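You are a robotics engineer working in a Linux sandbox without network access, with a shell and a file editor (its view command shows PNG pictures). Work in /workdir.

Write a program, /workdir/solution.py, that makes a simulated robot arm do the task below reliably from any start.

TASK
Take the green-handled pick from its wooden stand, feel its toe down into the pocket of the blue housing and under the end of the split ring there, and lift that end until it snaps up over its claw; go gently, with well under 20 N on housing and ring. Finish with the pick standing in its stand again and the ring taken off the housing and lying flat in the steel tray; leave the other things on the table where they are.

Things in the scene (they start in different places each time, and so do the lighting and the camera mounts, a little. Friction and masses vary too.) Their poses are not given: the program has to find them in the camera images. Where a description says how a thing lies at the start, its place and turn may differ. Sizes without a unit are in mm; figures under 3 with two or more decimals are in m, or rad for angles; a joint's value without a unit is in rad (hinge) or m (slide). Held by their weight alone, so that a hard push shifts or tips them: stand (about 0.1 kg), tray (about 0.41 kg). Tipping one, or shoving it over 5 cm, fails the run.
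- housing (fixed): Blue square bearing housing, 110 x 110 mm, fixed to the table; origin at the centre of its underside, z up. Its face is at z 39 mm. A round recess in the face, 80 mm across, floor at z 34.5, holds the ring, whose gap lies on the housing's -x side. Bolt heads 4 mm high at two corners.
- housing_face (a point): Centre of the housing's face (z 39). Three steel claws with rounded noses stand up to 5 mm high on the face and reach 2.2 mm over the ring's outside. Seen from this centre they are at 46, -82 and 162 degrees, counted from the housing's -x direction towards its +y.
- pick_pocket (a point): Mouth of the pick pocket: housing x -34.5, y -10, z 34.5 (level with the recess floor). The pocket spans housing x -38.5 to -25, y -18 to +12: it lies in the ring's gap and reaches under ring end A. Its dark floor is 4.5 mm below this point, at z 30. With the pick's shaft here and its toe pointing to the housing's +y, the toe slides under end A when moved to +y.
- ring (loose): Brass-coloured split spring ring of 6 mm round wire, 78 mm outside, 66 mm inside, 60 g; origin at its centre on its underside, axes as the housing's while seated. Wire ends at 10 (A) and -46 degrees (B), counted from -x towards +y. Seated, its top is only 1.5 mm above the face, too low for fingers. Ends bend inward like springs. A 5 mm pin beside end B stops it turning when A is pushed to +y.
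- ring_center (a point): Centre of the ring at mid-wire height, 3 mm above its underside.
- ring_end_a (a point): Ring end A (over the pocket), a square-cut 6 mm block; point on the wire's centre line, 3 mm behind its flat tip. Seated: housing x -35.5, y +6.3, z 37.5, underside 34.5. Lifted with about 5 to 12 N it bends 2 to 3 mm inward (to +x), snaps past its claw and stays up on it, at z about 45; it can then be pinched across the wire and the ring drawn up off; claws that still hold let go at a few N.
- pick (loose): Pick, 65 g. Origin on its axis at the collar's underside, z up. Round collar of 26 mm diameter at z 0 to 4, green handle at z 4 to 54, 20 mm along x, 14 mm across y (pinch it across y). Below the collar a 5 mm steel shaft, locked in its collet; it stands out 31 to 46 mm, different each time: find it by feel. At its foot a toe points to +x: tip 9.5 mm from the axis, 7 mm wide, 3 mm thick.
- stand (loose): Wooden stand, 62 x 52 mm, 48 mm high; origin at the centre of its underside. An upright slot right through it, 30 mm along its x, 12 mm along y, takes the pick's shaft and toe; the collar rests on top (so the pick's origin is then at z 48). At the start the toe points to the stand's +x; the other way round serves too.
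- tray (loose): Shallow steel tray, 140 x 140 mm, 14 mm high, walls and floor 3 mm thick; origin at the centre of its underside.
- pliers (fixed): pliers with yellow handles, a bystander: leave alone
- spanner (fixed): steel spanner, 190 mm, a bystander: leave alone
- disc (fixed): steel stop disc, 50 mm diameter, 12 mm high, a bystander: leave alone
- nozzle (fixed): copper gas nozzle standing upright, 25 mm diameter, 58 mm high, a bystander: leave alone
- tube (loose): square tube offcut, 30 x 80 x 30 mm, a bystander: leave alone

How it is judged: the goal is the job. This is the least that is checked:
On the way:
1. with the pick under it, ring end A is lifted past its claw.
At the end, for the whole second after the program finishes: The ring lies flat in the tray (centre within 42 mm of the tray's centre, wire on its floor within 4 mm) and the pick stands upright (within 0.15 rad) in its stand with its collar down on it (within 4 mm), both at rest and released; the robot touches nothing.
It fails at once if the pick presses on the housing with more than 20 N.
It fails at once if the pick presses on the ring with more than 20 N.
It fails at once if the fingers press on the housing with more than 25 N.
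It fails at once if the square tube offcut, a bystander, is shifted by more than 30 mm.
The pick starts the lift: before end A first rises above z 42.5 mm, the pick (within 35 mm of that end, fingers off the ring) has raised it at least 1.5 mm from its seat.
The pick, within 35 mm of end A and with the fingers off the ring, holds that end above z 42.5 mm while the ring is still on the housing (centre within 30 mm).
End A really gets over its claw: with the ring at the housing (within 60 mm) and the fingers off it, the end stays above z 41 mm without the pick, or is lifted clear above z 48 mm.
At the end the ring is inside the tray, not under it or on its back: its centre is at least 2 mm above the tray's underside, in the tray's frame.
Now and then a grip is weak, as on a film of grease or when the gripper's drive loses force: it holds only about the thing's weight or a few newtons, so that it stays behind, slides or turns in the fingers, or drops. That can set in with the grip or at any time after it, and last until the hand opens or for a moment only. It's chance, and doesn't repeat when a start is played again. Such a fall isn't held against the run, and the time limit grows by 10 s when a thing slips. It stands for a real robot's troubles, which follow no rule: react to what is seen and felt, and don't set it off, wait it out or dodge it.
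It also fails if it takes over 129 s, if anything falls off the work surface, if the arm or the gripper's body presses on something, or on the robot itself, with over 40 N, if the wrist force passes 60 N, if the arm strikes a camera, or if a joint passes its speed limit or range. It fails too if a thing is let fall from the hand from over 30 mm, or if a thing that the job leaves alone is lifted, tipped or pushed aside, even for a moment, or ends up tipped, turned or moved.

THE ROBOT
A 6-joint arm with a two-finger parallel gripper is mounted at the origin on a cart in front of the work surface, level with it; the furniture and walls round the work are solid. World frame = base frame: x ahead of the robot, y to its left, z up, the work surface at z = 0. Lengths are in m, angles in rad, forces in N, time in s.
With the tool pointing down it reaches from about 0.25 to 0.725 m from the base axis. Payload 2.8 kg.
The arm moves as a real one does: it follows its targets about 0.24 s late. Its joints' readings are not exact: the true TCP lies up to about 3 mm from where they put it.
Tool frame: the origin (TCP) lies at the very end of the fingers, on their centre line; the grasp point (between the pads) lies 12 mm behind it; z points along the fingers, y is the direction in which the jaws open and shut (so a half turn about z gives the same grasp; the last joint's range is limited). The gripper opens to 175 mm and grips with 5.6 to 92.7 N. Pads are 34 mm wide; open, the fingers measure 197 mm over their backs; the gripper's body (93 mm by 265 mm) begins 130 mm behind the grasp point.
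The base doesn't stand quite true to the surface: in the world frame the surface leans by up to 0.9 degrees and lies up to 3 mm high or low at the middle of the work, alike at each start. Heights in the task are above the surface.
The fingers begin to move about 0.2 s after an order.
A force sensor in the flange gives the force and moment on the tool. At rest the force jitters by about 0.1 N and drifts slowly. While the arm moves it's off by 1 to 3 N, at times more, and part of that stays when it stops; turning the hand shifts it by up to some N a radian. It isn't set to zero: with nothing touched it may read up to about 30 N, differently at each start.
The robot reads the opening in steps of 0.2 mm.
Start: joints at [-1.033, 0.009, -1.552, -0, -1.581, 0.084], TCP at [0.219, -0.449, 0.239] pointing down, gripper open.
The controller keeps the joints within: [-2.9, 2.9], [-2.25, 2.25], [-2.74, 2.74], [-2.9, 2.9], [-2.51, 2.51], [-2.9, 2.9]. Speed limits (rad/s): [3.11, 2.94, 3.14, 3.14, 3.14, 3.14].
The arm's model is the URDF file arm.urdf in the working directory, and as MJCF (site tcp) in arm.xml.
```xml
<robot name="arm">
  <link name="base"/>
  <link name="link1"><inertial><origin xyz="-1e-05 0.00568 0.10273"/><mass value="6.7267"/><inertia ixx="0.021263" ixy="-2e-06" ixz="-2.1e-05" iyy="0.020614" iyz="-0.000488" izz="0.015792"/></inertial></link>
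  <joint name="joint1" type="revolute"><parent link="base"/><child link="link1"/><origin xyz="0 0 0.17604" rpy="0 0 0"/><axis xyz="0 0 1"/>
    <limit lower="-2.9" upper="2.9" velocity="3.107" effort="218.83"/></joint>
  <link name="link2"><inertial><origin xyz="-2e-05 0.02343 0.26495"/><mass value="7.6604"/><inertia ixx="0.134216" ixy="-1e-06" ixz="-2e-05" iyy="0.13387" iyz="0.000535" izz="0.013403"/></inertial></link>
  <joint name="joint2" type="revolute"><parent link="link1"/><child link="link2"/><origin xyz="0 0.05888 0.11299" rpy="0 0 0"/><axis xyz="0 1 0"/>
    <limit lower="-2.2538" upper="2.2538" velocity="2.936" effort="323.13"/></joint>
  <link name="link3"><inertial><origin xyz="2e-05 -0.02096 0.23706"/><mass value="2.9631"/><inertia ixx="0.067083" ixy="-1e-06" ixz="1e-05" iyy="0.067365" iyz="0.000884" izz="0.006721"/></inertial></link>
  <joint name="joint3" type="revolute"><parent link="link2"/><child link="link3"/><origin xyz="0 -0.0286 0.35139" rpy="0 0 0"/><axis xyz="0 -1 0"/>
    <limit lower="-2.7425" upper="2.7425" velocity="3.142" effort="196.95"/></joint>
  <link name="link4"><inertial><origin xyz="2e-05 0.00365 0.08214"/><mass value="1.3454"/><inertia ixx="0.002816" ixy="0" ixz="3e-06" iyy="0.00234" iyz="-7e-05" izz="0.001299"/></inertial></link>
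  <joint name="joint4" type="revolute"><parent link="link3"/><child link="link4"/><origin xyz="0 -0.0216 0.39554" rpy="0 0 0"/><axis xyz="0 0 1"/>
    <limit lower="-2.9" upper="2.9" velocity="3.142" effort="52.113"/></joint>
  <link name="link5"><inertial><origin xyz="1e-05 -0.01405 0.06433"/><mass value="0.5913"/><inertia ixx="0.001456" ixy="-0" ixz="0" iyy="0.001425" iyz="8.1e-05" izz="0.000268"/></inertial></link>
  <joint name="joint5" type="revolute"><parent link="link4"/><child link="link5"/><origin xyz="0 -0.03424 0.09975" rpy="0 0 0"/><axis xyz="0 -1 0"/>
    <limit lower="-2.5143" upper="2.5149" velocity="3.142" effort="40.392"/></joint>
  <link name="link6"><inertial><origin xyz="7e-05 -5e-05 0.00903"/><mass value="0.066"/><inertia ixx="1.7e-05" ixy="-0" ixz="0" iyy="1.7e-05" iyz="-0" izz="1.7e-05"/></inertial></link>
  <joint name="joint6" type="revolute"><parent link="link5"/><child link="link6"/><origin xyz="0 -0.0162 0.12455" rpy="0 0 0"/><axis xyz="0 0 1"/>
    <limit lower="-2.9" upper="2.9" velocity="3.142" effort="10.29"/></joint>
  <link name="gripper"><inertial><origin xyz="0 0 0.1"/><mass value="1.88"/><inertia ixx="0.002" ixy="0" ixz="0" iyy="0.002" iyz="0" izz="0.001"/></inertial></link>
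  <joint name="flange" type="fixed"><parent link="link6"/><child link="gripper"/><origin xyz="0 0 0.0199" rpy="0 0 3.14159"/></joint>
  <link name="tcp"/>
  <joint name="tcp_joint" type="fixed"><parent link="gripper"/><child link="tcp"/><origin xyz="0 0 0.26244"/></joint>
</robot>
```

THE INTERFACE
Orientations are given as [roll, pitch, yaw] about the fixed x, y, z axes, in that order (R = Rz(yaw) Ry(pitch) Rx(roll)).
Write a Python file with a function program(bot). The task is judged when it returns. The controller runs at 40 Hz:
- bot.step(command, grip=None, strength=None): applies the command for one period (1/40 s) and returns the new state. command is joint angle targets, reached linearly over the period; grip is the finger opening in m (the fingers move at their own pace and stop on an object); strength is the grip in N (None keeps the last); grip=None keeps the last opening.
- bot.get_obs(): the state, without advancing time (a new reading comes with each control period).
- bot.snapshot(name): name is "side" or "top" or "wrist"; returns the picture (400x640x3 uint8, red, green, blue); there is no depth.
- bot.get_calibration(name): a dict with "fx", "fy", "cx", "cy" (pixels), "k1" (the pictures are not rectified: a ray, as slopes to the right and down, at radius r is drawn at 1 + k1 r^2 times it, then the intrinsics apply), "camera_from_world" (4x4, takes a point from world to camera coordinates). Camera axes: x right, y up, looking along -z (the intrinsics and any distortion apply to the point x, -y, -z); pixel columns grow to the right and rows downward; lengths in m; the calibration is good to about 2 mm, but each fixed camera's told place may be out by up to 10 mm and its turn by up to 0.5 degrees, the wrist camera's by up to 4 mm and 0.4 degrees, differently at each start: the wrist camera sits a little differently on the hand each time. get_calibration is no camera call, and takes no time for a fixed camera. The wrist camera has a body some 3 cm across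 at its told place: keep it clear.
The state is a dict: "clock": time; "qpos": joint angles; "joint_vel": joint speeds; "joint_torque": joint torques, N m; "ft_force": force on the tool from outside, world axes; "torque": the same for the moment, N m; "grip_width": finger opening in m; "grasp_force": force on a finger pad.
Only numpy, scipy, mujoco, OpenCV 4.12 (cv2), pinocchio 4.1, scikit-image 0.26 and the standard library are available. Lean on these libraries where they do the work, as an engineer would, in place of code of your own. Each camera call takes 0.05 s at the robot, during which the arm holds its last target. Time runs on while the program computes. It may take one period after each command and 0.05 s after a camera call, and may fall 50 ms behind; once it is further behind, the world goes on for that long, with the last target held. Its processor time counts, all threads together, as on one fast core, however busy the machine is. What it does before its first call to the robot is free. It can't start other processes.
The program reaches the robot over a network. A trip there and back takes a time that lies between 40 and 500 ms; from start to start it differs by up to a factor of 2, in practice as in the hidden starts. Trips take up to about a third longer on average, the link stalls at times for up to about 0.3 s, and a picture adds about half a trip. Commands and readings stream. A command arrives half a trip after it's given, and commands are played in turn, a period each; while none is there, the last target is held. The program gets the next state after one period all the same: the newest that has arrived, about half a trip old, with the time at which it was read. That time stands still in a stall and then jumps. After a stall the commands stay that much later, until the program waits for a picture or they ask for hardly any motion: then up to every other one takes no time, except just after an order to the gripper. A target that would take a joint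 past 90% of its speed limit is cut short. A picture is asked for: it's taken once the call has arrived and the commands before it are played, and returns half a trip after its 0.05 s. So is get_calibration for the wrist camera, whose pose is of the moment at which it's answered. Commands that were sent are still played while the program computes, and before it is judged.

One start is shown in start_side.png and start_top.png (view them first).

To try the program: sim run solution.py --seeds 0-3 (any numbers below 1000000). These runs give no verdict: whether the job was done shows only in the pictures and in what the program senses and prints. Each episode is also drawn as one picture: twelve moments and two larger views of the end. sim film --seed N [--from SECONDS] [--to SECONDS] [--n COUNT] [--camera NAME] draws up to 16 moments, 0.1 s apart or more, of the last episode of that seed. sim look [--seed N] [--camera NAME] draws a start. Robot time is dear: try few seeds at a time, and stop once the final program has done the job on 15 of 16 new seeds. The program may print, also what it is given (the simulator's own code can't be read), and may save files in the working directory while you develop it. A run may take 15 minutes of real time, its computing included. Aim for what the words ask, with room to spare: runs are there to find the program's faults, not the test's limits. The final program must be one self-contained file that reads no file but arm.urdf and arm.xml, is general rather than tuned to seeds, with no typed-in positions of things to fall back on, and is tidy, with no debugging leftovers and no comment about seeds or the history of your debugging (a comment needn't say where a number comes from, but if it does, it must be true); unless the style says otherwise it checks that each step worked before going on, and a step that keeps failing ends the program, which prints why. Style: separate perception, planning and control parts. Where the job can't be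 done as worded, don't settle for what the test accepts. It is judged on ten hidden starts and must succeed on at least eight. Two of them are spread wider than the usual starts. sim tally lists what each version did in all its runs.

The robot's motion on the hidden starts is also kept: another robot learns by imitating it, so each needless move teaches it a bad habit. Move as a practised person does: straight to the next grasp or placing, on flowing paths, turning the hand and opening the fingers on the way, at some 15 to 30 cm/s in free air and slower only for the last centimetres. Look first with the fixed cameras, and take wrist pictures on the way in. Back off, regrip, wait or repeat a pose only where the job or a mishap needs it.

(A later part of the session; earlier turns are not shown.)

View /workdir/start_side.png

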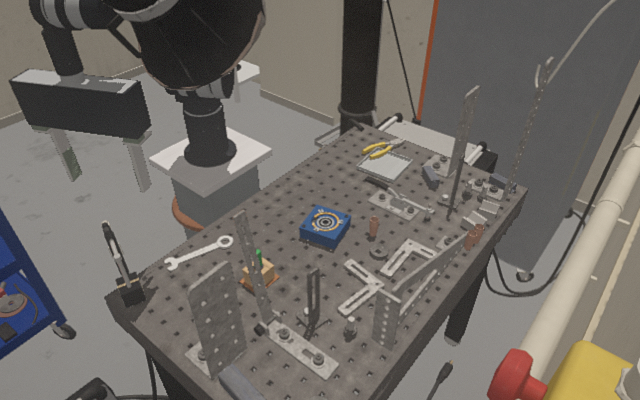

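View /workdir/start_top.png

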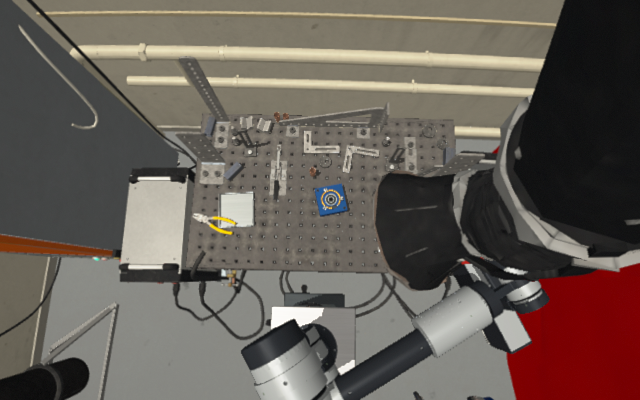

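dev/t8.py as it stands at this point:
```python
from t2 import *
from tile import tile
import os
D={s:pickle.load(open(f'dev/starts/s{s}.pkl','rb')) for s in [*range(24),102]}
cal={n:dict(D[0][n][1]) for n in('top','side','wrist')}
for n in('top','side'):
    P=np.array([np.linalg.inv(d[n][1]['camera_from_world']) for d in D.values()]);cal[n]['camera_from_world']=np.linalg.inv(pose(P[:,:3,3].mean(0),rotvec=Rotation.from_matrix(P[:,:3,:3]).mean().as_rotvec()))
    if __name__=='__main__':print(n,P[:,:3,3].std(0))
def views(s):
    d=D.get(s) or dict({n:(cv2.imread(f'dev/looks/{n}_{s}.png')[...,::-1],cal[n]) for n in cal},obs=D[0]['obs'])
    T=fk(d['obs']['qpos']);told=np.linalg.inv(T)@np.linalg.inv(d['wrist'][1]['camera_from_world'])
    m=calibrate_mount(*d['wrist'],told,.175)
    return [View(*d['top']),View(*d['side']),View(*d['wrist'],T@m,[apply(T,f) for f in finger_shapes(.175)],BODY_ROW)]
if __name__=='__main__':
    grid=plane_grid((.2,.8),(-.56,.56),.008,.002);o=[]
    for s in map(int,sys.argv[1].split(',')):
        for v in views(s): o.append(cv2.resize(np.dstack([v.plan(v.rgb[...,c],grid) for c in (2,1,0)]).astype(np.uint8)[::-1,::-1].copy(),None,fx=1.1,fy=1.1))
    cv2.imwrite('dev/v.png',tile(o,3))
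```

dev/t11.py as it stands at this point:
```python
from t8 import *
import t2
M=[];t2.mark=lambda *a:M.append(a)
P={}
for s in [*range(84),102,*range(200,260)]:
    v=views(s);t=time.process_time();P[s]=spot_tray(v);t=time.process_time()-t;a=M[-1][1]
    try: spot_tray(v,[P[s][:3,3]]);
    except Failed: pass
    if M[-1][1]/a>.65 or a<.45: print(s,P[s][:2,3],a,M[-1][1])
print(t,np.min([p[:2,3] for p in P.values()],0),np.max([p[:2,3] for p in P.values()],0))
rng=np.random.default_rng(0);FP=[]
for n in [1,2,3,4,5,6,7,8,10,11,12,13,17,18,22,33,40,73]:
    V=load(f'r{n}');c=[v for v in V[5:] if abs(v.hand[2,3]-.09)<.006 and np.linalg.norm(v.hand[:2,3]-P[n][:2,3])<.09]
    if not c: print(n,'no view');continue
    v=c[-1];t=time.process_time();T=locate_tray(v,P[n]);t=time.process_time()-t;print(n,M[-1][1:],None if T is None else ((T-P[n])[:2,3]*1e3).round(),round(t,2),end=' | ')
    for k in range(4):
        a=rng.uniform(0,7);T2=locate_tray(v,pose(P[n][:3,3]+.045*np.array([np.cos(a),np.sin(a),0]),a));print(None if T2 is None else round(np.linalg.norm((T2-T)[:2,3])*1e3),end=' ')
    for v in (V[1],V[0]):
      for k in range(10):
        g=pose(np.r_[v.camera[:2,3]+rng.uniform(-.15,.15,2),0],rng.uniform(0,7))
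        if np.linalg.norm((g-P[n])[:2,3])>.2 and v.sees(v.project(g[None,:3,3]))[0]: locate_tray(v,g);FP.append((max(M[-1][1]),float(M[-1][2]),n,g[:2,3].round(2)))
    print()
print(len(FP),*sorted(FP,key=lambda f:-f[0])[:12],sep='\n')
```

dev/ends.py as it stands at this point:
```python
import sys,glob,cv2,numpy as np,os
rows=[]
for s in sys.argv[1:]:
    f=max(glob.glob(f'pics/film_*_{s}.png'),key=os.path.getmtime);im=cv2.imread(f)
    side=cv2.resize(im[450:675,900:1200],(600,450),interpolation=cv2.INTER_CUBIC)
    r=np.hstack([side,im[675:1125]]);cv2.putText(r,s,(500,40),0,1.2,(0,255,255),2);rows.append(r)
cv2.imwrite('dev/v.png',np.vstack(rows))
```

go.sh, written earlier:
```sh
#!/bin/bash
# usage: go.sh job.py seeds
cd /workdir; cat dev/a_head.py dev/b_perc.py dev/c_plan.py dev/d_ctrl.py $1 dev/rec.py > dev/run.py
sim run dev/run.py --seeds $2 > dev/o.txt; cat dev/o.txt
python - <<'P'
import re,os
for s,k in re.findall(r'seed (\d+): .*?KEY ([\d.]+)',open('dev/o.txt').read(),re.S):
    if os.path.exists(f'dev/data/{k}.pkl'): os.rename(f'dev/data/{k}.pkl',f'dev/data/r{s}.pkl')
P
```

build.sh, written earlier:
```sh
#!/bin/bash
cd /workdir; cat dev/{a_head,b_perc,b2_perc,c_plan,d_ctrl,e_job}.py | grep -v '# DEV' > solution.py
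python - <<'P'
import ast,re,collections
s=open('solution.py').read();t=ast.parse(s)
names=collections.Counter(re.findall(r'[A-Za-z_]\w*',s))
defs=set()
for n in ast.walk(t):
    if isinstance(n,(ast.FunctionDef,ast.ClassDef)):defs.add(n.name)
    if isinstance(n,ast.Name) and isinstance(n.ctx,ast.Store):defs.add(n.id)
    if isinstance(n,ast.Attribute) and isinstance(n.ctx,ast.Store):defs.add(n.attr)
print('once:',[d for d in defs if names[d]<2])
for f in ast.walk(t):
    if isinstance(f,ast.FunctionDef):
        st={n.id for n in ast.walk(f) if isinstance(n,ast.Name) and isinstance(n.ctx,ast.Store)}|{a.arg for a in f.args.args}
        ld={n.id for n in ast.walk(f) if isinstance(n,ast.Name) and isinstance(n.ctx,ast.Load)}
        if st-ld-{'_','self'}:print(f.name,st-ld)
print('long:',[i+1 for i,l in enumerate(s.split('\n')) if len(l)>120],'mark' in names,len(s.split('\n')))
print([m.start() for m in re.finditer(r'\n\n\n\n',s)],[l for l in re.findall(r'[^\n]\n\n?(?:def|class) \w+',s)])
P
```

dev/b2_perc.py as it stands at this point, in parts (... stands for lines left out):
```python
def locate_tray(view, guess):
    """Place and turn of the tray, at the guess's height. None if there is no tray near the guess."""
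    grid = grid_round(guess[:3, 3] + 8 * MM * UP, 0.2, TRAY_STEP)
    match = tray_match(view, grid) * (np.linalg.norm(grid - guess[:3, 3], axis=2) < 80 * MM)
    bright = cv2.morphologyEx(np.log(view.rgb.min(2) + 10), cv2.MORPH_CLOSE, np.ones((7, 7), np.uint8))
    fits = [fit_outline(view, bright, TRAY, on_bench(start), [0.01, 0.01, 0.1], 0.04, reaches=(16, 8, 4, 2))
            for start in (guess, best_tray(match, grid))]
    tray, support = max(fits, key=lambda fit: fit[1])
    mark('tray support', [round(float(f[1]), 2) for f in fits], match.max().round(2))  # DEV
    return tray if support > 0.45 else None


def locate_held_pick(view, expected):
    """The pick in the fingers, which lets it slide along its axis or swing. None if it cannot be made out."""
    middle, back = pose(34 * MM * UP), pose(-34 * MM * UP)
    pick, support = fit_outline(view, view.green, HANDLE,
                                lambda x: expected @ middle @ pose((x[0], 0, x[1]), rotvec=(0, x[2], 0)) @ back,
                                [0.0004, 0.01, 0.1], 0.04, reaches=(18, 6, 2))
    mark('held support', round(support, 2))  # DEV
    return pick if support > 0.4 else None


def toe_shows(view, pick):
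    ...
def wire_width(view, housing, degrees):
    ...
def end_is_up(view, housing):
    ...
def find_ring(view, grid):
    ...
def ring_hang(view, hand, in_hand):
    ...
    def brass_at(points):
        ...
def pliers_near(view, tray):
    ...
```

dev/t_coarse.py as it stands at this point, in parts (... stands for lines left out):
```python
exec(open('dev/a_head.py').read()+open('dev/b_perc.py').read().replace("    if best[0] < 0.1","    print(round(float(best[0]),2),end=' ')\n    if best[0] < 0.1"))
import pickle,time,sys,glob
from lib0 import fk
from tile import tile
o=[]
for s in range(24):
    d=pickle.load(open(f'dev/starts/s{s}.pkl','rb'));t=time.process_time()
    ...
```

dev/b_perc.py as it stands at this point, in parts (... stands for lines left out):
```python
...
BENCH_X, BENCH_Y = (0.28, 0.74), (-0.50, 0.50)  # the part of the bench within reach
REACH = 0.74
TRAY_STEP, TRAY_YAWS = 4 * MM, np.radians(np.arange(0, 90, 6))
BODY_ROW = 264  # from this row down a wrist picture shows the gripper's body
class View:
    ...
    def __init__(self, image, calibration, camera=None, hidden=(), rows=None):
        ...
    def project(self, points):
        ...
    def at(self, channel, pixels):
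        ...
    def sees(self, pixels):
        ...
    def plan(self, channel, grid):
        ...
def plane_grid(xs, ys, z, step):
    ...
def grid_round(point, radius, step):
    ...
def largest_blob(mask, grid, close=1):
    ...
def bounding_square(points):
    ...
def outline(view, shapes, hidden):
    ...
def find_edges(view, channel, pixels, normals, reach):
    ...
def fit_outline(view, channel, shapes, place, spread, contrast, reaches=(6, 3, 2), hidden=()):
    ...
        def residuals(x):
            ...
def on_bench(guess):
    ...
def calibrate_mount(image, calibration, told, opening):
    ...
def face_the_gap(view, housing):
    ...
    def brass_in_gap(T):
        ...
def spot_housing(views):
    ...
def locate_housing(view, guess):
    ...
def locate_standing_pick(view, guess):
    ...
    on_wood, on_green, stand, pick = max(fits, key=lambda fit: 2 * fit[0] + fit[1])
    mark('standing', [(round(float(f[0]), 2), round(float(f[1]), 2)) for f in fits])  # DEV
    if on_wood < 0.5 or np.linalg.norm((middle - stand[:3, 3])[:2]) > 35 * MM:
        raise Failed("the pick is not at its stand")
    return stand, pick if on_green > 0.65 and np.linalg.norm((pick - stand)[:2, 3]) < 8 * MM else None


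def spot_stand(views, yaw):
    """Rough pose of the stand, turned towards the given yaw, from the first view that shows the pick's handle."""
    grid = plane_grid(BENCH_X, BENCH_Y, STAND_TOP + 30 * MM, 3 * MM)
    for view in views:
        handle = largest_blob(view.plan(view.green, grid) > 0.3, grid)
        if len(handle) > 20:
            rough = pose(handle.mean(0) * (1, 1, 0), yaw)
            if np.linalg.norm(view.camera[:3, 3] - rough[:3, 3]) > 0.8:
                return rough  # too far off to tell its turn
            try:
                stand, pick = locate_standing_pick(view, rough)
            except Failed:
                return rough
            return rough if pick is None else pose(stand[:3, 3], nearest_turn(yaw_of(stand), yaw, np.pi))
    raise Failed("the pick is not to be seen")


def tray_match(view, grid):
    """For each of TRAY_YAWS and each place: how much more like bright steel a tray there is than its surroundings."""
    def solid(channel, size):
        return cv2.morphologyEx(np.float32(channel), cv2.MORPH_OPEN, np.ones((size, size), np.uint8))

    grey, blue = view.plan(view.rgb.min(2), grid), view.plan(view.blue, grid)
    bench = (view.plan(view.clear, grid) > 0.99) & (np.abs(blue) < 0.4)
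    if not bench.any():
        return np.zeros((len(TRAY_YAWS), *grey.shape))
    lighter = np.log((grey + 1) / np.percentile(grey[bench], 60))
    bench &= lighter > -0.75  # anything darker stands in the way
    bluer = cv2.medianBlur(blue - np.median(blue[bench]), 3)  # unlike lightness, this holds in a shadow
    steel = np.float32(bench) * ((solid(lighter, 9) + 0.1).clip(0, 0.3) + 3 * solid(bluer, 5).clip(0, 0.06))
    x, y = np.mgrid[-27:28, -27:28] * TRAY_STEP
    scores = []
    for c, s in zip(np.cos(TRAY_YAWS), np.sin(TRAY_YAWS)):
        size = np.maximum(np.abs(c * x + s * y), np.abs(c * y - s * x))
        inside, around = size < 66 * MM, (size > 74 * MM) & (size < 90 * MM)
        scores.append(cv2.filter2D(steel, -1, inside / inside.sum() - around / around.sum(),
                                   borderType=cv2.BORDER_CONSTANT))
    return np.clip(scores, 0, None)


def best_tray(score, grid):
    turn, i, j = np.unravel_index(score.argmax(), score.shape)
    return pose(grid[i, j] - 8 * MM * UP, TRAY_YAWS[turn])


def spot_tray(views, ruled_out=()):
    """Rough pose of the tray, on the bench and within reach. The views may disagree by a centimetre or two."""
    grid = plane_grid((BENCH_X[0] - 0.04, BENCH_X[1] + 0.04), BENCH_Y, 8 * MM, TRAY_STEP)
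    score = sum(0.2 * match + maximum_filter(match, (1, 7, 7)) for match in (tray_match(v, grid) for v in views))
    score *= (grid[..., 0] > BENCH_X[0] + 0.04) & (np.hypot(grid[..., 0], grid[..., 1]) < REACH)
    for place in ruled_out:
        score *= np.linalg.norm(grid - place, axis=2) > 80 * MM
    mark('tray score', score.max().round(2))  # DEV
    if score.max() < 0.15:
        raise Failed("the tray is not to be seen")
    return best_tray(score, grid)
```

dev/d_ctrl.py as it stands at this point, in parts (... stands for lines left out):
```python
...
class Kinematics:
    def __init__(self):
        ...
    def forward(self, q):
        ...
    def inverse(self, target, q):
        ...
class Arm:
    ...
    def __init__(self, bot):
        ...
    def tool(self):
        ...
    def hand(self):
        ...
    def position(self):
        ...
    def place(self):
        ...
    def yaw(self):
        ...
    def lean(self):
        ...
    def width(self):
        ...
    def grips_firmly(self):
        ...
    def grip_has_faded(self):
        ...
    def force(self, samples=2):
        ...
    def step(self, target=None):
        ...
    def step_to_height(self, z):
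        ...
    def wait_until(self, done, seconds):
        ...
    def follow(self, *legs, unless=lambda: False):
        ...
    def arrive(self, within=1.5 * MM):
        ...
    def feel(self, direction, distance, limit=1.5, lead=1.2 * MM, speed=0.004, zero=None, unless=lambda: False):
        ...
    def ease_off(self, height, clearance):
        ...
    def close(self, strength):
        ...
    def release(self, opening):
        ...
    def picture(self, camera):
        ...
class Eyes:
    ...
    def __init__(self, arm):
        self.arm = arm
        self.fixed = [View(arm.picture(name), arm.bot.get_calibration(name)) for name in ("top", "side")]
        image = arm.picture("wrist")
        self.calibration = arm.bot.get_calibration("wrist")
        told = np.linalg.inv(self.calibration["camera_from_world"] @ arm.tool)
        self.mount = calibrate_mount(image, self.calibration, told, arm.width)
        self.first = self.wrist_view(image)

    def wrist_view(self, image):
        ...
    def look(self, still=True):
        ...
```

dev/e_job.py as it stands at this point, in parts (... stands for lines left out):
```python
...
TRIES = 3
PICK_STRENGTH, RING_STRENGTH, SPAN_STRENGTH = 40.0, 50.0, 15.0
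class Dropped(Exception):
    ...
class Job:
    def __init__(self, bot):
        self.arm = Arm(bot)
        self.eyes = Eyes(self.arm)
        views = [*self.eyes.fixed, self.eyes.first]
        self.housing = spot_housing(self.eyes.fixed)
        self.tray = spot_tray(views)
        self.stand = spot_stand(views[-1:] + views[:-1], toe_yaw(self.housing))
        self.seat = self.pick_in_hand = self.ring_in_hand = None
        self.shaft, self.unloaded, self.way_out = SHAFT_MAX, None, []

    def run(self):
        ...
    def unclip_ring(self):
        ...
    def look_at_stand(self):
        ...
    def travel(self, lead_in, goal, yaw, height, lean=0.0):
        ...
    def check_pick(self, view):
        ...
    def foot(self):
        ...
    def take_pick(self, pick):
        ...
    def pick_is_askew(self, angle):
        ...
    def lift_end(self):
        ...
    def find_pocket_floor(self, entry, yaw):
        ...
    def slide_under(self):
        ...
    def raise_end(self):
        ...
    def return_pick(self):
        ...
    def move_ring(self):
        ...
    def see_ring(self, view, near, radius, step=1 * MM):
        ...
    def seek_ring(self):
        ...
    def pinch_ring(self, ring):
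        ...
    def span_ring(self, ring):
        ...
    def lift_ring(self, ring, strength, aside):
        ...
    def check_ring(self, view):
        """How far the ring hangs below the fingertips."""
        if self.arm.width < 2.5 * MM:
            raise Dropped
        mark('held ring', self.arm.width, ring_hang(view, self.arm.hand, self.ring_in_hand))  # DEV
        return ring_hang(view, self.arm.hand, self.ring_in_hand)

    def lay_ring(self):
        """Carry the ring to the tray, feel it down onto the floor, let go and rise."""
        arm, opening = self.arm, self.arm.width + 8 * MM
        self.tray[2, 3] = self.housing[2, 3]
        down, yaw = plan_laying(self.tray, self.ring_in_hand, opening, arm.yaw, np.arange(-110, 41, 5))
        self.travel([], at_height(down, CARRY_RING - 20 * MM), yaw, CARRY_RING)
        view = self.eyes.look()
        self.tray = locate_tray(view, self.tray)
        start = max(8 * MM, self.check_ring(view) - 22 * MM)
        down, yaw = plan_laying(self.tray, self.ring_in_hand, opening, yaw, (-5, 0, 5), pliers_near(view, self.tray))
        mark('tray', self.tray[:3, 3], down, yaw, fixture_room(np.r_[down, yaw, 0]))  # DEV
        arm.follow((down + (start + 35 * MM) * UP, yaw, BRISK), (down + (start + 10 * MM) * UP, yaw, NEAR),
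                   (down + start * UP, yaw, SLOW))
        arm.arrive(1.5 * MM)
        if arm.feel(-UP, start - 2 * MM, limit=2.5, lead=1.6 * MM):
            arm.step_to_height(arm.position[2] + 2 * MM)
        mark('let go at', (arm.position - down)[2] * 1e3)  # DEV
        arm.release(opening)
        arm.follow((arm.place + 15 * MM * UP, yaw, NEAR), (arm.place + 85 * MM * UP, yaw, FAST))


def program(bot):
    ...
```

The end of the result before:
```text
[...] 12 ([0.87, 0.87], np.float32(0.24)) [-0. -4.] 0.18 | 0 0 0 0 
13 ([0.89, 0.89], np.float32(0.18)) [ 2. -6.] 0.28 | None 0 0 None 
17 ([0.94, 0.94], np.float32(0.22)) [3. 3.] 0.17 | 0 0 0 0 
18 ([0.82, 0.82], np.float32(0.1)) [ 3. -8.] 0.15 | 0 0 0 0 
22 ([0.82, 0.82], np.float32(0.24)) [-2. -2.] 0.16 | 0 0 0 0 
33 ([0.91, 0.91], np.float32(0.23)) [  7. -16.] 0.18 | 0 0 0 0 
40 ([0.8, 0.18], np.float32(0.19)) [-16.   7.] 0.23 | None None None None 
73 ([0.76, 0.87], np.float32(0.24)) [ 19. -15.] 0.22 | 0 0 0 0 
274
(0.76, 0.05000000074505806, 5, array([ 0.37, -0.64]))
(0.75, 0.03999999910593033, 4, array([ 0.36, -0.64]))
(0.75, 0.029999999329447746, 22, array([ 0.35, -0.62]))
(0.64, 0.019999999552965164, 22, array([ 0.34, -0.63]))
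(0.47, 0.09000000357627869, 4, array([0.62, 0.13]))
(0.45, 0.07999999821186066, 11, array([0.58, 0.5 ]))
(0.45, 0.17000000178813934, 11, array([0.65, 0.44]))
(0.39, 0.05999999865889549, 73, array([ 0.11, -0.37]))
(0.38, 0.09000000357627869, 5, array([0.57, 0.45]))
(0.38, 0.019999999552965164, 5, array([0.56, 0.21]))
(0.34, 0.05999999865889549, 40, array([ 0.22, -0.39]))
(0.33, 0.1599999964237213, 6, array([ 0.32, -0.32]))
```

```bash
cd /workdir; cat > dev/t12.py <<'E'
from t8 import *
o=[]
for n in (40,13,18,7):
    V=load(f'r{n}');P=spot_tray(views(n));v=[v for v in V[5:] if abs(v.hand[2,3]-.09)<.006 and np.linalg.norm(v.hand[:2,3]-P[:2,3])<.09][-1]
    g=grid_round(P[:3,3]+8*MM*UP,.2,TRAY_STEP);m=tray_match(v,g)
    im=v.rgb[...,::-1].astype(np.uint8).copy()
    for T,c in ((P,(0,255,0)),(best_tray(m*(np.linalg.norm(g-P[:3,3],axis=2)<.08),g),(0,0,255))):
        for q in v.project(apply(T,TRAY[0])): cv2.circle(im,tuple(q.round().astype(int)),3,c,-1)
    o.append(im)
cv2.imwrite('dev/v.png',tile(o,2))
E
python dev/t12.py
```

View /workdir/dev/v.png

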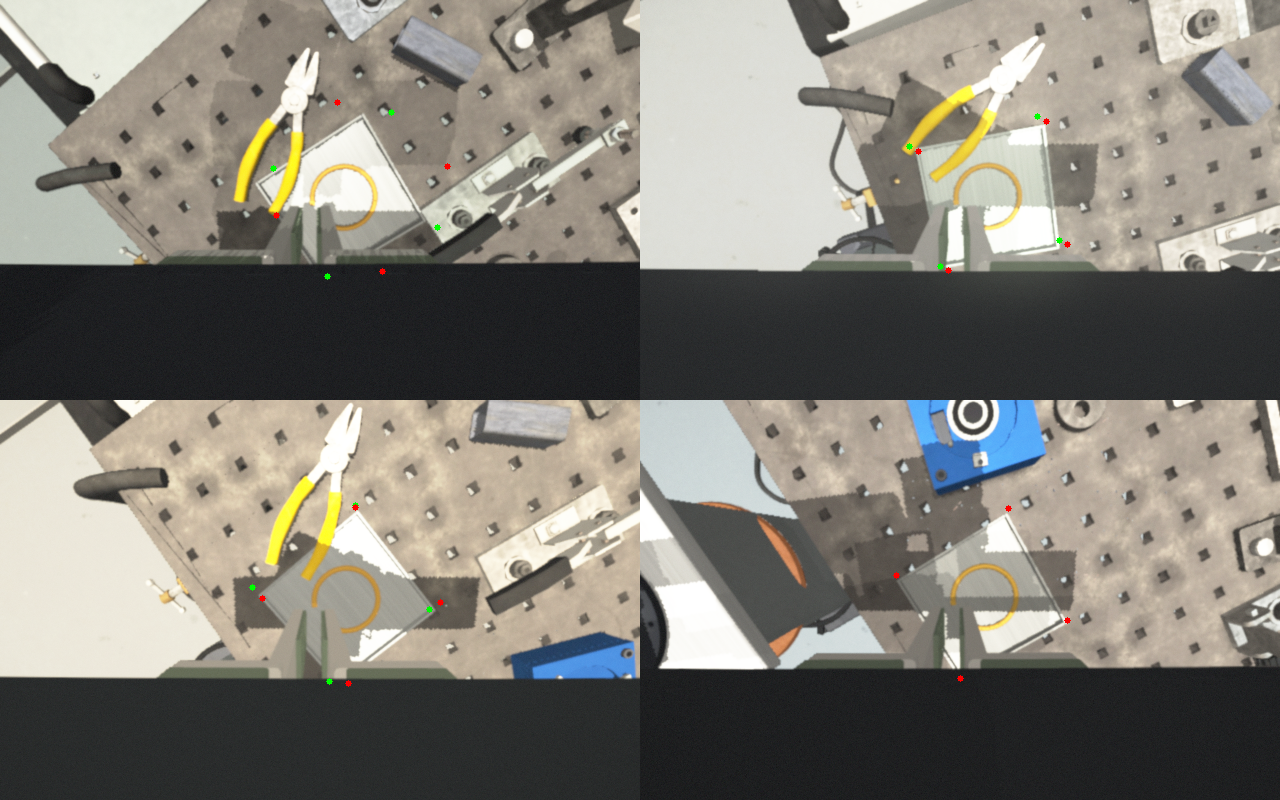

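```bash
cd /workdir; python - <<'E'
def sub(f,a,b):
    s=open(f).read(); assert s.count(a)==1,(f,a); open(f,'w').write(s.replace(a,b))
s=open('dev/b2_perc.py').read();i=s.index('def locate_held_pick')
open('dev/b2_perc.py','w').write('''def locate_tray(view, guess):
    """Place and turn of the tray, at the guess's height. None if there is no tray near the guess."""
    bright = cv2.morphologyEx(np.log(view.rgb.min(2) + 10), cv2.MORPH_CLOSE, np.ones((7, 7), np.uint8))
    fits = []
    for x, y, turn in itertools.product((0, 25 * MM, -25 * MM), (0, 25 * MM, -25 * MM), (0, 0.45, -0.45)):
        fits.append(fit_outline(view, bright, TRAY, on_bench(guess @ pose((x, y, 0), turn)),
                                [0.01, 0.01, 0.1], 0.04, reaches=(16, 8, 4, 2)))
        if fits[-1][1] > 0.7:
            break
    tray, support = max(fits, key=lambda fit: fit[1])
    mark('tray support', [round(float(support), 2)], len(fits))  # DEV
    return tray if support > 0.58 else None


'''+s[i:])
sub('dev/b_perc.py','''def best_tray(score, grid):
    turn, i, j = np.unravel_index(score.argmax(), score.shape)
    return pose(grid[i, j] - 8 * MM * UP, TRAY_YAWS[turn])


''','')
sub('dev/b_perc.py','''    return best_tray(score, grid)
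''','''    turn, i, j = np.unravel_index(score.argmax(), score.shape)
    return pose(grid[i, j] * (1, 1, 0), TRAY_YAWS[turn])
''')
sub('dev/b_perc.py','''    if not bench.any():
        return np.zeros((len(TRAY_YAWS), *grey.shape))
''','')
sub('dev/d_ctrl.py','''        self.first = self.wrist_view(image)
''','''        self.overview = [*self.fixed, self.wrist_view(image)]
''')
sub('dev/e_job.py','''        views = [*self.eyes.fixed, self.eyes.first]
        self.housing = spot_housing(self.eyes.fixed)
        self.tray = spot_tray(views)
        self.stand = spot_stand(views[-1:] + views[:-1], toe_yaw(self.housing))
''','''        top, side, wrist = self.eyes.overview
        self.housing = spot_housing([top, side])
        self.tray = spot_tray([top, side, wrist])
        self.stand = spot_stand([wrist, top, side], toe_yaw(self.housing))
''')
sub('dev/d_ctrl.py','self.fixed = [','fixed = [')
sub('dev/d_ctrl.py','[*self.fixed,','[*fixed,')
sub('dev/e_job.py','''    def lay_ring(self):
        """Carry the ring to the tray, feel it down onto the floor, let go and rise."""
        arm, opening = self.arm, self.arm.width + 8 * MM
        self.tray[2, 3] = self.housing[2, 3]
        down, yaw = plan_laying(self.tray, self.ring_in_hand, opening, arm.yaw, np.arange(-110, 41, 5))
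        self.travel([], at_height(down, CARRY_RING - 20 * MM), yaw, CARRY_RING)
        view = self.eyes.look()
        self.tray = locate_tray(view, self.tray)
        start = max(8 * MM, self.check_ring(view) - 22 * MM)
        down, yaw = plan_laying(self.tray, self.ring_in_hand, opening, yaw, (-5, 0, 5), pliers_near(view, self.tray))
''','''    def carry_to_tray(self, opening):
        """Bring the ring over the tray; returns the wrist view that shows the tray to be there."""
        arm, yaw, ruled_out = self.arm, self.arm.yaw, []
        for _ in range(TRIES):
            self.tray[2, 3] = self.housing[2, 3]
            down, turned = plan_laying(self.tray, self.ring_in_hand, opening, yaw, np.arange(-110, 41, 5))
            self.travel([], at_height(down, CARRY_RING - 20 * MM), turned, CARRY_RING)
            view = self.eyes.look()
            tray = locate_tray(view, self.tray)
            if tray is not None:
                self.tray = tray
                return view
            print("this is not the tray - trying the next likely place")
            ruled_out.append(self.tray[:3, 3])
            self.tray = spot_tray(self.eyes.overview, ruled_out)
        raise Failed("the wrist camera does not find the tray")

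    def lay_ring(self):
        """Carry the ring to the tray, feel it down onto the floor, let go and rise."""
        arm, opening = self.arm, self.arm.width + 8 * MM
        view = self.carry_to_tray(opening)
        start = max(8 * MM, self.check_ring(view) - 22 * MM)
        pliers = pliers_near(view, self.tray)
        down, yaw = plan_laying(self.tray, self.ring_in_hand, opening, arm.yaw, (-5, 0, 5), pliers)
''')
E
python dev/t11.py
```

```text
230 [ 0.424 -0.26 ] 0.39 0.32
0.3295002590000138 [ 0.348 -0.364] [0.6   0.336]
1 no view
2 no view
3 no view
4 ([0.93], 1) [ 0. -4.] 0.05 | 0 None 0 0 
5 ([0.77], 1) [-0. -1.] 0.07 | None 0 None 0 
6 ([0.98], 1) [-4.  1.] 0.06 | 0 0 0 0 
7 ([0.83], 1) [-2. -4.] 0.05 | 0 0 0 None 
8 ([0.79], 1) [2. 4.] 0.05 | 0 0 0 0 
10 ([0.9], 1) [ 1. -8.] 0.05 | 0 0 0 None 
11 ([0.98], 1) [ 1. -2.] 0.06 | 0 0 0 13 
12 ([0.87], 1) [-0. -4.] 0.07 | None None 0 0 
13 ([0.89], 1) [ 2. -6.] 0.06 | 0 0 None 0 
17 ([0.94], 1) [3. 3.] 0.06 | 0 None 0 0 
18 ([0.82], 1) [ 3. -8.] 0.08 | None None 0 0 
22 ([0.82], 1) [-2. -2.] 0.05 | 0 0 0 0 
33 ([0.91], 1) [  7. -16.] 0.05 | 0 None None 0 
40 ([0.8], 1) [-16.   7.] 0.08 | 0 None 0 None 
73 ([0.76], 1) [ 19. -15.] 0.07 | None None 0 0 
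274
(0.78, 18.0, 5, array([ 0.37, -0.65]))
(0.77, 20.0, 17, array([ 0.37, -0.65]))
(0.63, 27.0, 4, array([ 0.36, -0.64]))
(0.6, 27.0, 12, array([0.42, 0.57]))
(0.6, 27.0, 13, array([ 0.71, -0.2 ]))
(0.55, 27.0, 4, array([0.62, 0.13]))
(0.53, 27.0, 18, array([ 0.72, -0.2 ]))
(0.49, 27.0, 7, array([0.64, 0.12]))
(0.45, 27.0, 10, array([ 0.31, -0.64]))
(0.45, 27.0, 11, array([0.65, 0.41]))
(0.45, 27.0, 11, array([0.63, 0.42]))
(0.45, 27.0, 11, array([0.65, 0.44]))
```

```bash
cd /workdir; cat > dev/t13.py <<'E'
from t8 import *
o=[];A=[]
for s in [102,*range(200,260),*range(24,84)]:
    top,side,w=views(s)
    try:
        H=spot_housing([top,side]);S=spot_stand([w,top,side],yaw_of(H)+np.pi/2);T=spot_tray([top,side,w])
    except Failed as e: print(s,e);continue
    A.append([s,*H[:2,3],np.degrees(nearest_turn(yaw_of(H),0)),*S[:2,3],np.degrees(nearest_turn(yaw_of(S),1.5)),*T[:2,3]])
    if s>=200:
        im=side.rgb[...,::-1].astype(np.uint8).copy()
        for P in (apply(T,TRAY[0]),apply(H,arc(GAP_ARC,z=39)),[S[:3,3]+.078*UP]):
            for q in side.project(P): cv2.circle(im,tuple(q.round().astype(int)),2,(0,0,255),-1)
        o.append(im[120:320,170:430])
A=np.array(A);print(A.min(0),A.max(0),sep='\n');print(np.sort((A[:,5]-A[:,2])*(A[:,8]-A[:,2]))[-4:])
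cv2.imwrite('dev/v.png',tile(o,8) if len(o)%8==0 else tile(o[:56],8))
E
python dev/t13.py; dev/build.sh; sim run solution.py --seeds 102,230
```

View /workdir/dev/v.png

```text
200 the pick is not to be seen
[ 24.       0.438   -0.1347 -28.7897   0.3697  -0.3728  63.7441   0.348   -0.356 ]
[259.       0.6754   0.1522  22.4156   0.6375   0.368  112.4156   0.6      0.336 ]
[-0.0344 -0.033  -0.0317 -0.0288]
once: ['program']
carry_to_tray {'_', 'arm'}
long: [] False 1121
[] ['s\n\ndef pose', 'l\n\nclass Kinematics']
seed 102: ran (66.33 s, 0.47 s of it while the program computed)
  peaks (forces smoothed over 0.04 s; joint_speed as a share of its limit): {'wrist_N': 9.76, 'joint_speed': 0.25}
  printed:
    done: the ring lies in the tray and the pick is in its stand
seed 230: ran (56.39 s, 0.64 s of it while the program computed)
  peaks (forces smoothed over 0.04 s; joint_speed as a share of its limit): {'wrist_N': 8.92, 'joint_speed': 0.41}
  printed:
    done: the ring lies in the tray and the pick is in its stand
seed 102 drawn, picture: /workdir/pics/film_72_102.png
seed 230 drawn, picture: /workdir/pics/film_72_230.png
2 run
```

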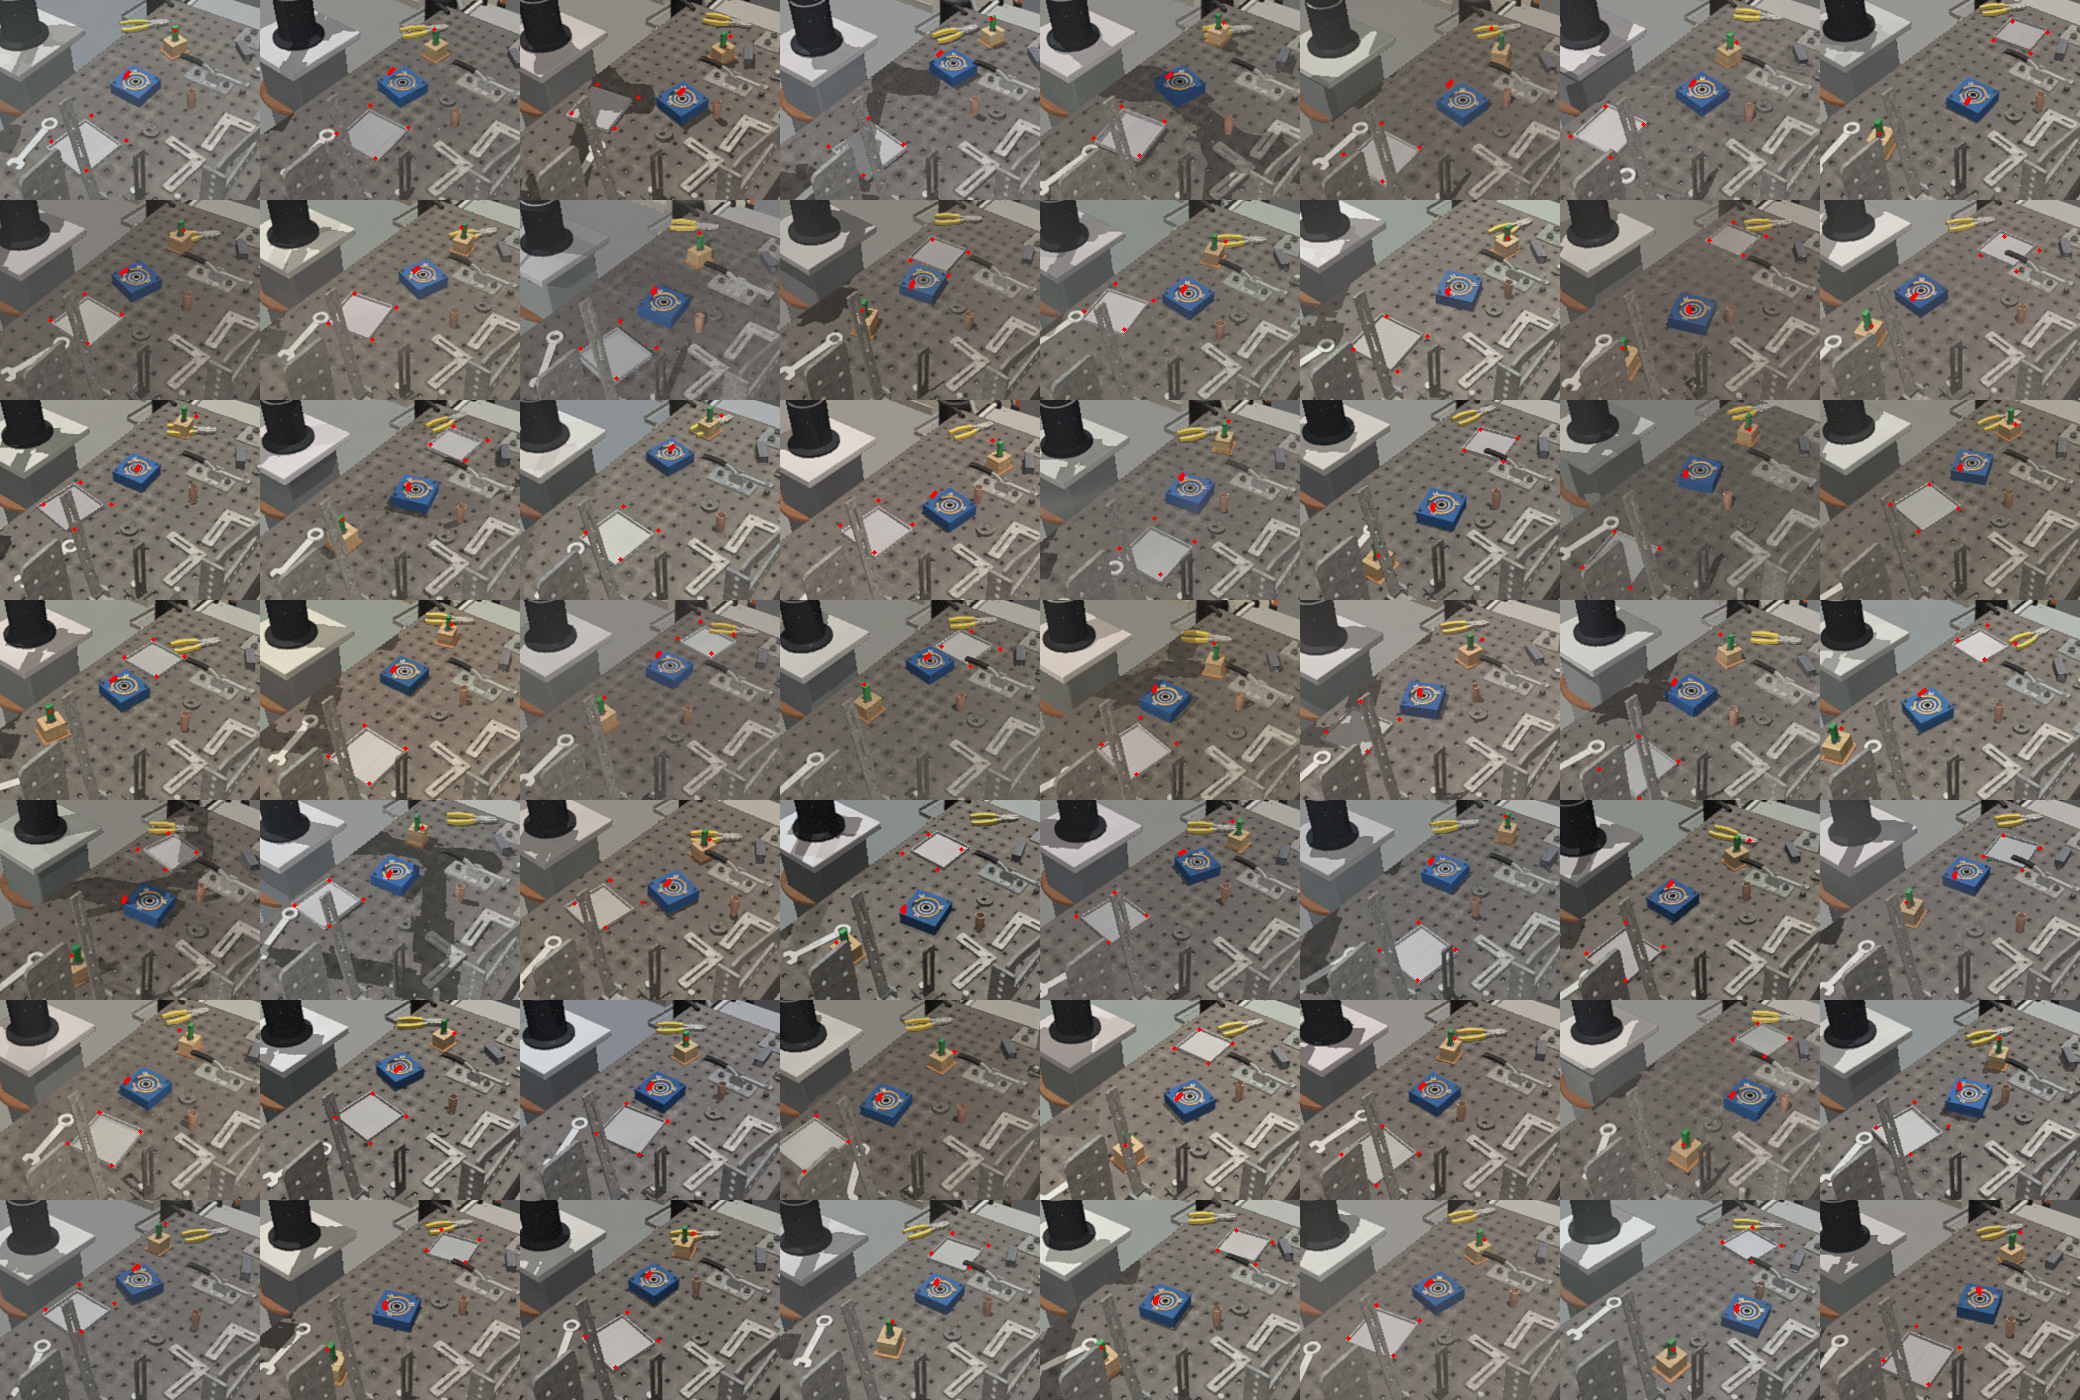

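```bash
cd /workdir; python dev/ends.py 102 230; python - <<'E'
import cv2,numpy as np
a=cv2.imread('dev/v.png');b=np.hstack([cv2.resize(cv2.imread(f'dev/looks/{c}_200.png'),(600,375)) for c in('top','side','wrist')])
cv2.imwrite('dev/v.png',np.vstack([a,b]))
E
```

View /workdir/dev/v.png

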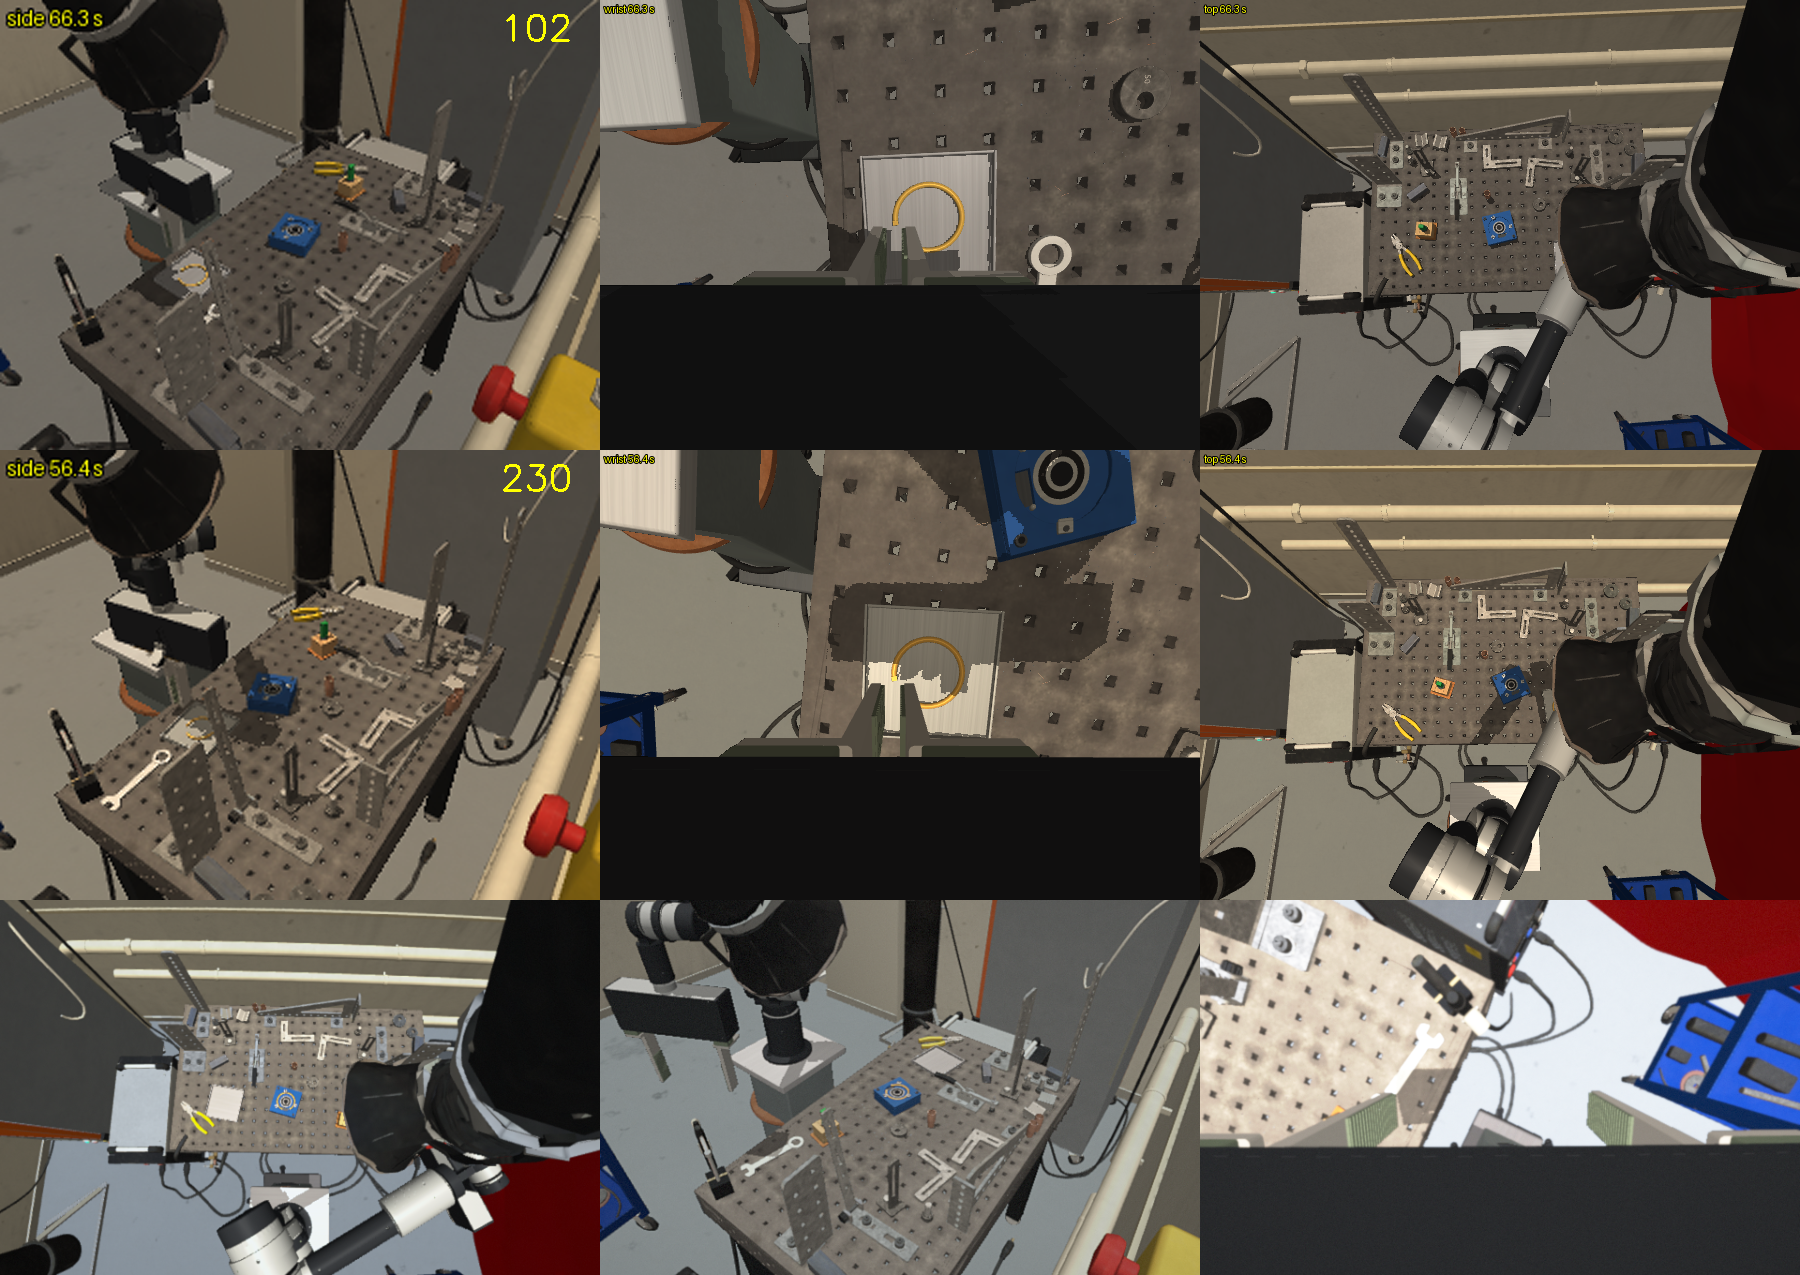

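```bash
cd /workdir; python - <<'E'
def sub(f,a,b):
    s=open(f).read(); assert s.count(a)==1,(f,a); open(f,'w').write(s.replace(a,b))
sub('dev/e_job.py','''arm, yaw, ruled_out = self.arm, self.arm.yaw, []''','yaw, ruled_out = self.arm.yaw, []')
sub('dev/e_job.py','spot_stand([wrist, top, side], toe_yaw(self.housing))','spot_stand([wrist, top, side], self.housing, toe_yaw(self.housing))')
sub('dev/b_perc.py','def spot_stand(views, yaw):','''def spot_wood(views, housing):
    """Middle of the largest patch of wood: more orange than the pliers, yellower than copper, off the housing."""
    grid = plane_grid((BENCH_X[0] + 0.04, BENCH_X[1]), BENCH_Y, STAND_TOP / 2, 3 * MM)
    off_housing = np.linalg.norm(grid - housing[:3, 3], axis=2) > 0.1
    patches = []
    for view in views:
        brass, wood = view.plan(view.brass, grid), view.plan(view.wood, grid)
        patches.append(largest_blob((brass > 0.25) & (wood - brass > 0.22) & off_housing, grid, close=11))
    patch = max(patches, key=len)
    if len(patch) < 40:
        raise Failed("neither the pick nor its stand is to be seen")
    return patch.mean(0) * (1, 1, 0)


def spot_stand(views, housing, yaw):''')
sub('dev/b_perc.py','''    raise Failed("the pick is not to be seen")''','''    return pose(spot_wood(views, housing), yaw)''')
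sub('dev/b_perc.py','''"""Rough pose of the stand, turned towards the given yaw, from the first view that shows the pick's handle."""''','''"""Rough pose of the stand, turned towards the yaw: from the first view of the pick's handle, or else its wood."""''')
E
cat > dev/t14.py <<'E'
from t8 import *
E=[]
for s in [*range(84),*range(200,260)]:
    top,side,w=views(s);H=spot_housing([top,side]);S=spot_stand([w,top,side],H,1.57)
    if s==200:print(S[:2,3])
    try:e=np.linalg.norm(spot_wood([w,top,side],H)-S[:3,3])
    except Failed:e=9
    E.append((round(e*1e3),s,S[:2,3].round(2)))
print(np.median([e[0] for e in E]),sorted(E,key=lambda e:-e[0])[:12])
E
python dev/t14.py
```

```text
[ 0.3944 -0.1836]
17.0 [(787, 258, array([ 0.44, -0.35])), (776, 215, array([ 0.53, -0.36])), (577, 212, array([ 0.48, -0.23])), (563, 23, array([ 0.48, -0.3 ])), (524, 74, array([ 0.45, -0.22])), (72, 70, array([ 0.56, -0.15])), (67, 42, array([ 0.49, -0.2 ])), (62, 239, array([0.52, 0.21])), (56, 58, array([ 0.48, -0.24])), (54, 229, array([0.49, 0.17])), (44, 16, array([0.49, 0.29])), (39, 241, array([0.46, 0.24]))]
```

```bash
cd /workdir; sed -i 's/(wood - brass > 0.22)/(wood > 1.4 * brass)/' dev/b_perc.py; python dev/t14.py; dev/go.sh dev/e_job.py 200
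```

```text
[ 0.4469 -0.2761]
20.0 [(742, 215, array([ 0.53, -0.36])), (719, 208, array([ 0.49, -0.33])), (701, 8, array([ 0.47, -0.32])), (691, 250, array([ 0.54, -0.35])), (673, 25, array([ 0.59, -0.29])), (670, 52, array([ 0.55, -0.25])), (642, 71, array([ 0.5 , -0.31])), (637, 18, array([ 0.61, -0.29])), (606, 218, array([ 0.5 , -0.26])), (588, 3, array([ 0.5 , -0.23])), (579, 53, array([ 0.55, -0.25])), (578, 212, array([ 0.48, -0.23]))]
seed 200: ran (64.58 s, 0.78 s of it while the program computed)
  peaks (forces smoothed over 0.04 s; joint_speed as a share of its limit): {'wrist_N': 10.34, 'joint_speed': 0.34}
  printed:
    KEY 5.9288
    [2.4] tray score 1.02
    [2.4] route (0, 0, (0.25, 0.75)) 0.07397746883879147
    [5.9] standing [(1.0, 1.0)]
    [5.9] stand [ 0.426  -0.2286  0.    ] 1.3738726154936483 [-0.0004  0.      0.048 ]
    the pick slipped out of the fingers
    [11.1] standing [(1.0, 0.97)]
    [11.1] stand [ 0.4257 -0.2288  0.    ] 1.3750016569183017 [ 0.0007 -0.0012  0.048 ]
    [15.2] held support 1.0
    [15.2] held [-0.4028  0.     13.5614] 0.7
    [15.2] toe 0.11251142
    [15.2] route (0, 0, (0.25, 0.75)) 0.0753047366768323
    [18.0] held support 1.0
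    [18.0] held [-0.3207  0.     13.8447] 0.5
    [18.0] housing [0.4975 0.0251 0.0003] -0.26597872471704376 0.0032500000000000003
    [25.2] floor; shaft 41.121440245368746
    [30.0] slid 9.028141117178416 -0.013798521983618417
    [35.2] lifted False 0.005
    [35.2] held support 1.0
    [35.2] held [-0.4987  0.     14.1681] 0.8
    [35.2] route (0, 0, (0.25, 0.75)) 0.0753047366768324
    [38.6] held support 1.0
    [38.6] held [-0.3014  0.     13.6246] 0.5
    [43.1] seated True 0.47095388393728066
    [43.8] route (0, 0, (0.25, 0.75)) 0.07530473667683263
    [46.9] ring [-1.2999  1.9087 43.    ] 0.1 0.3108069 0.005
    [52.9] held ring 0.004805 0.008632398348702315
    [52.9] route (0, 0, (0.25, 0.75)) 0.13347471193349575
    [55.7] tray support [0.83] 1
    [55.7] held ring 0.004805 0.008632398348702315
    [55.7] tray [0.4899 0.2855 0.0001] [0.4596 0.2981 0.0031] 0.9948376736367678 0.13138905153722852
    [60.1] let go at 2.420724519197082
    [62.9] see False [0.4961 0.2851 0.0061] 0.31753632
    [62.9] see True [0.4916 0.2941 0.0431] 0.10382571
    done: the ring lies in the tray and the pick is in its stand
seed 200 drawn, picture: /workdir/pics/film_73_200.png
1 run
```

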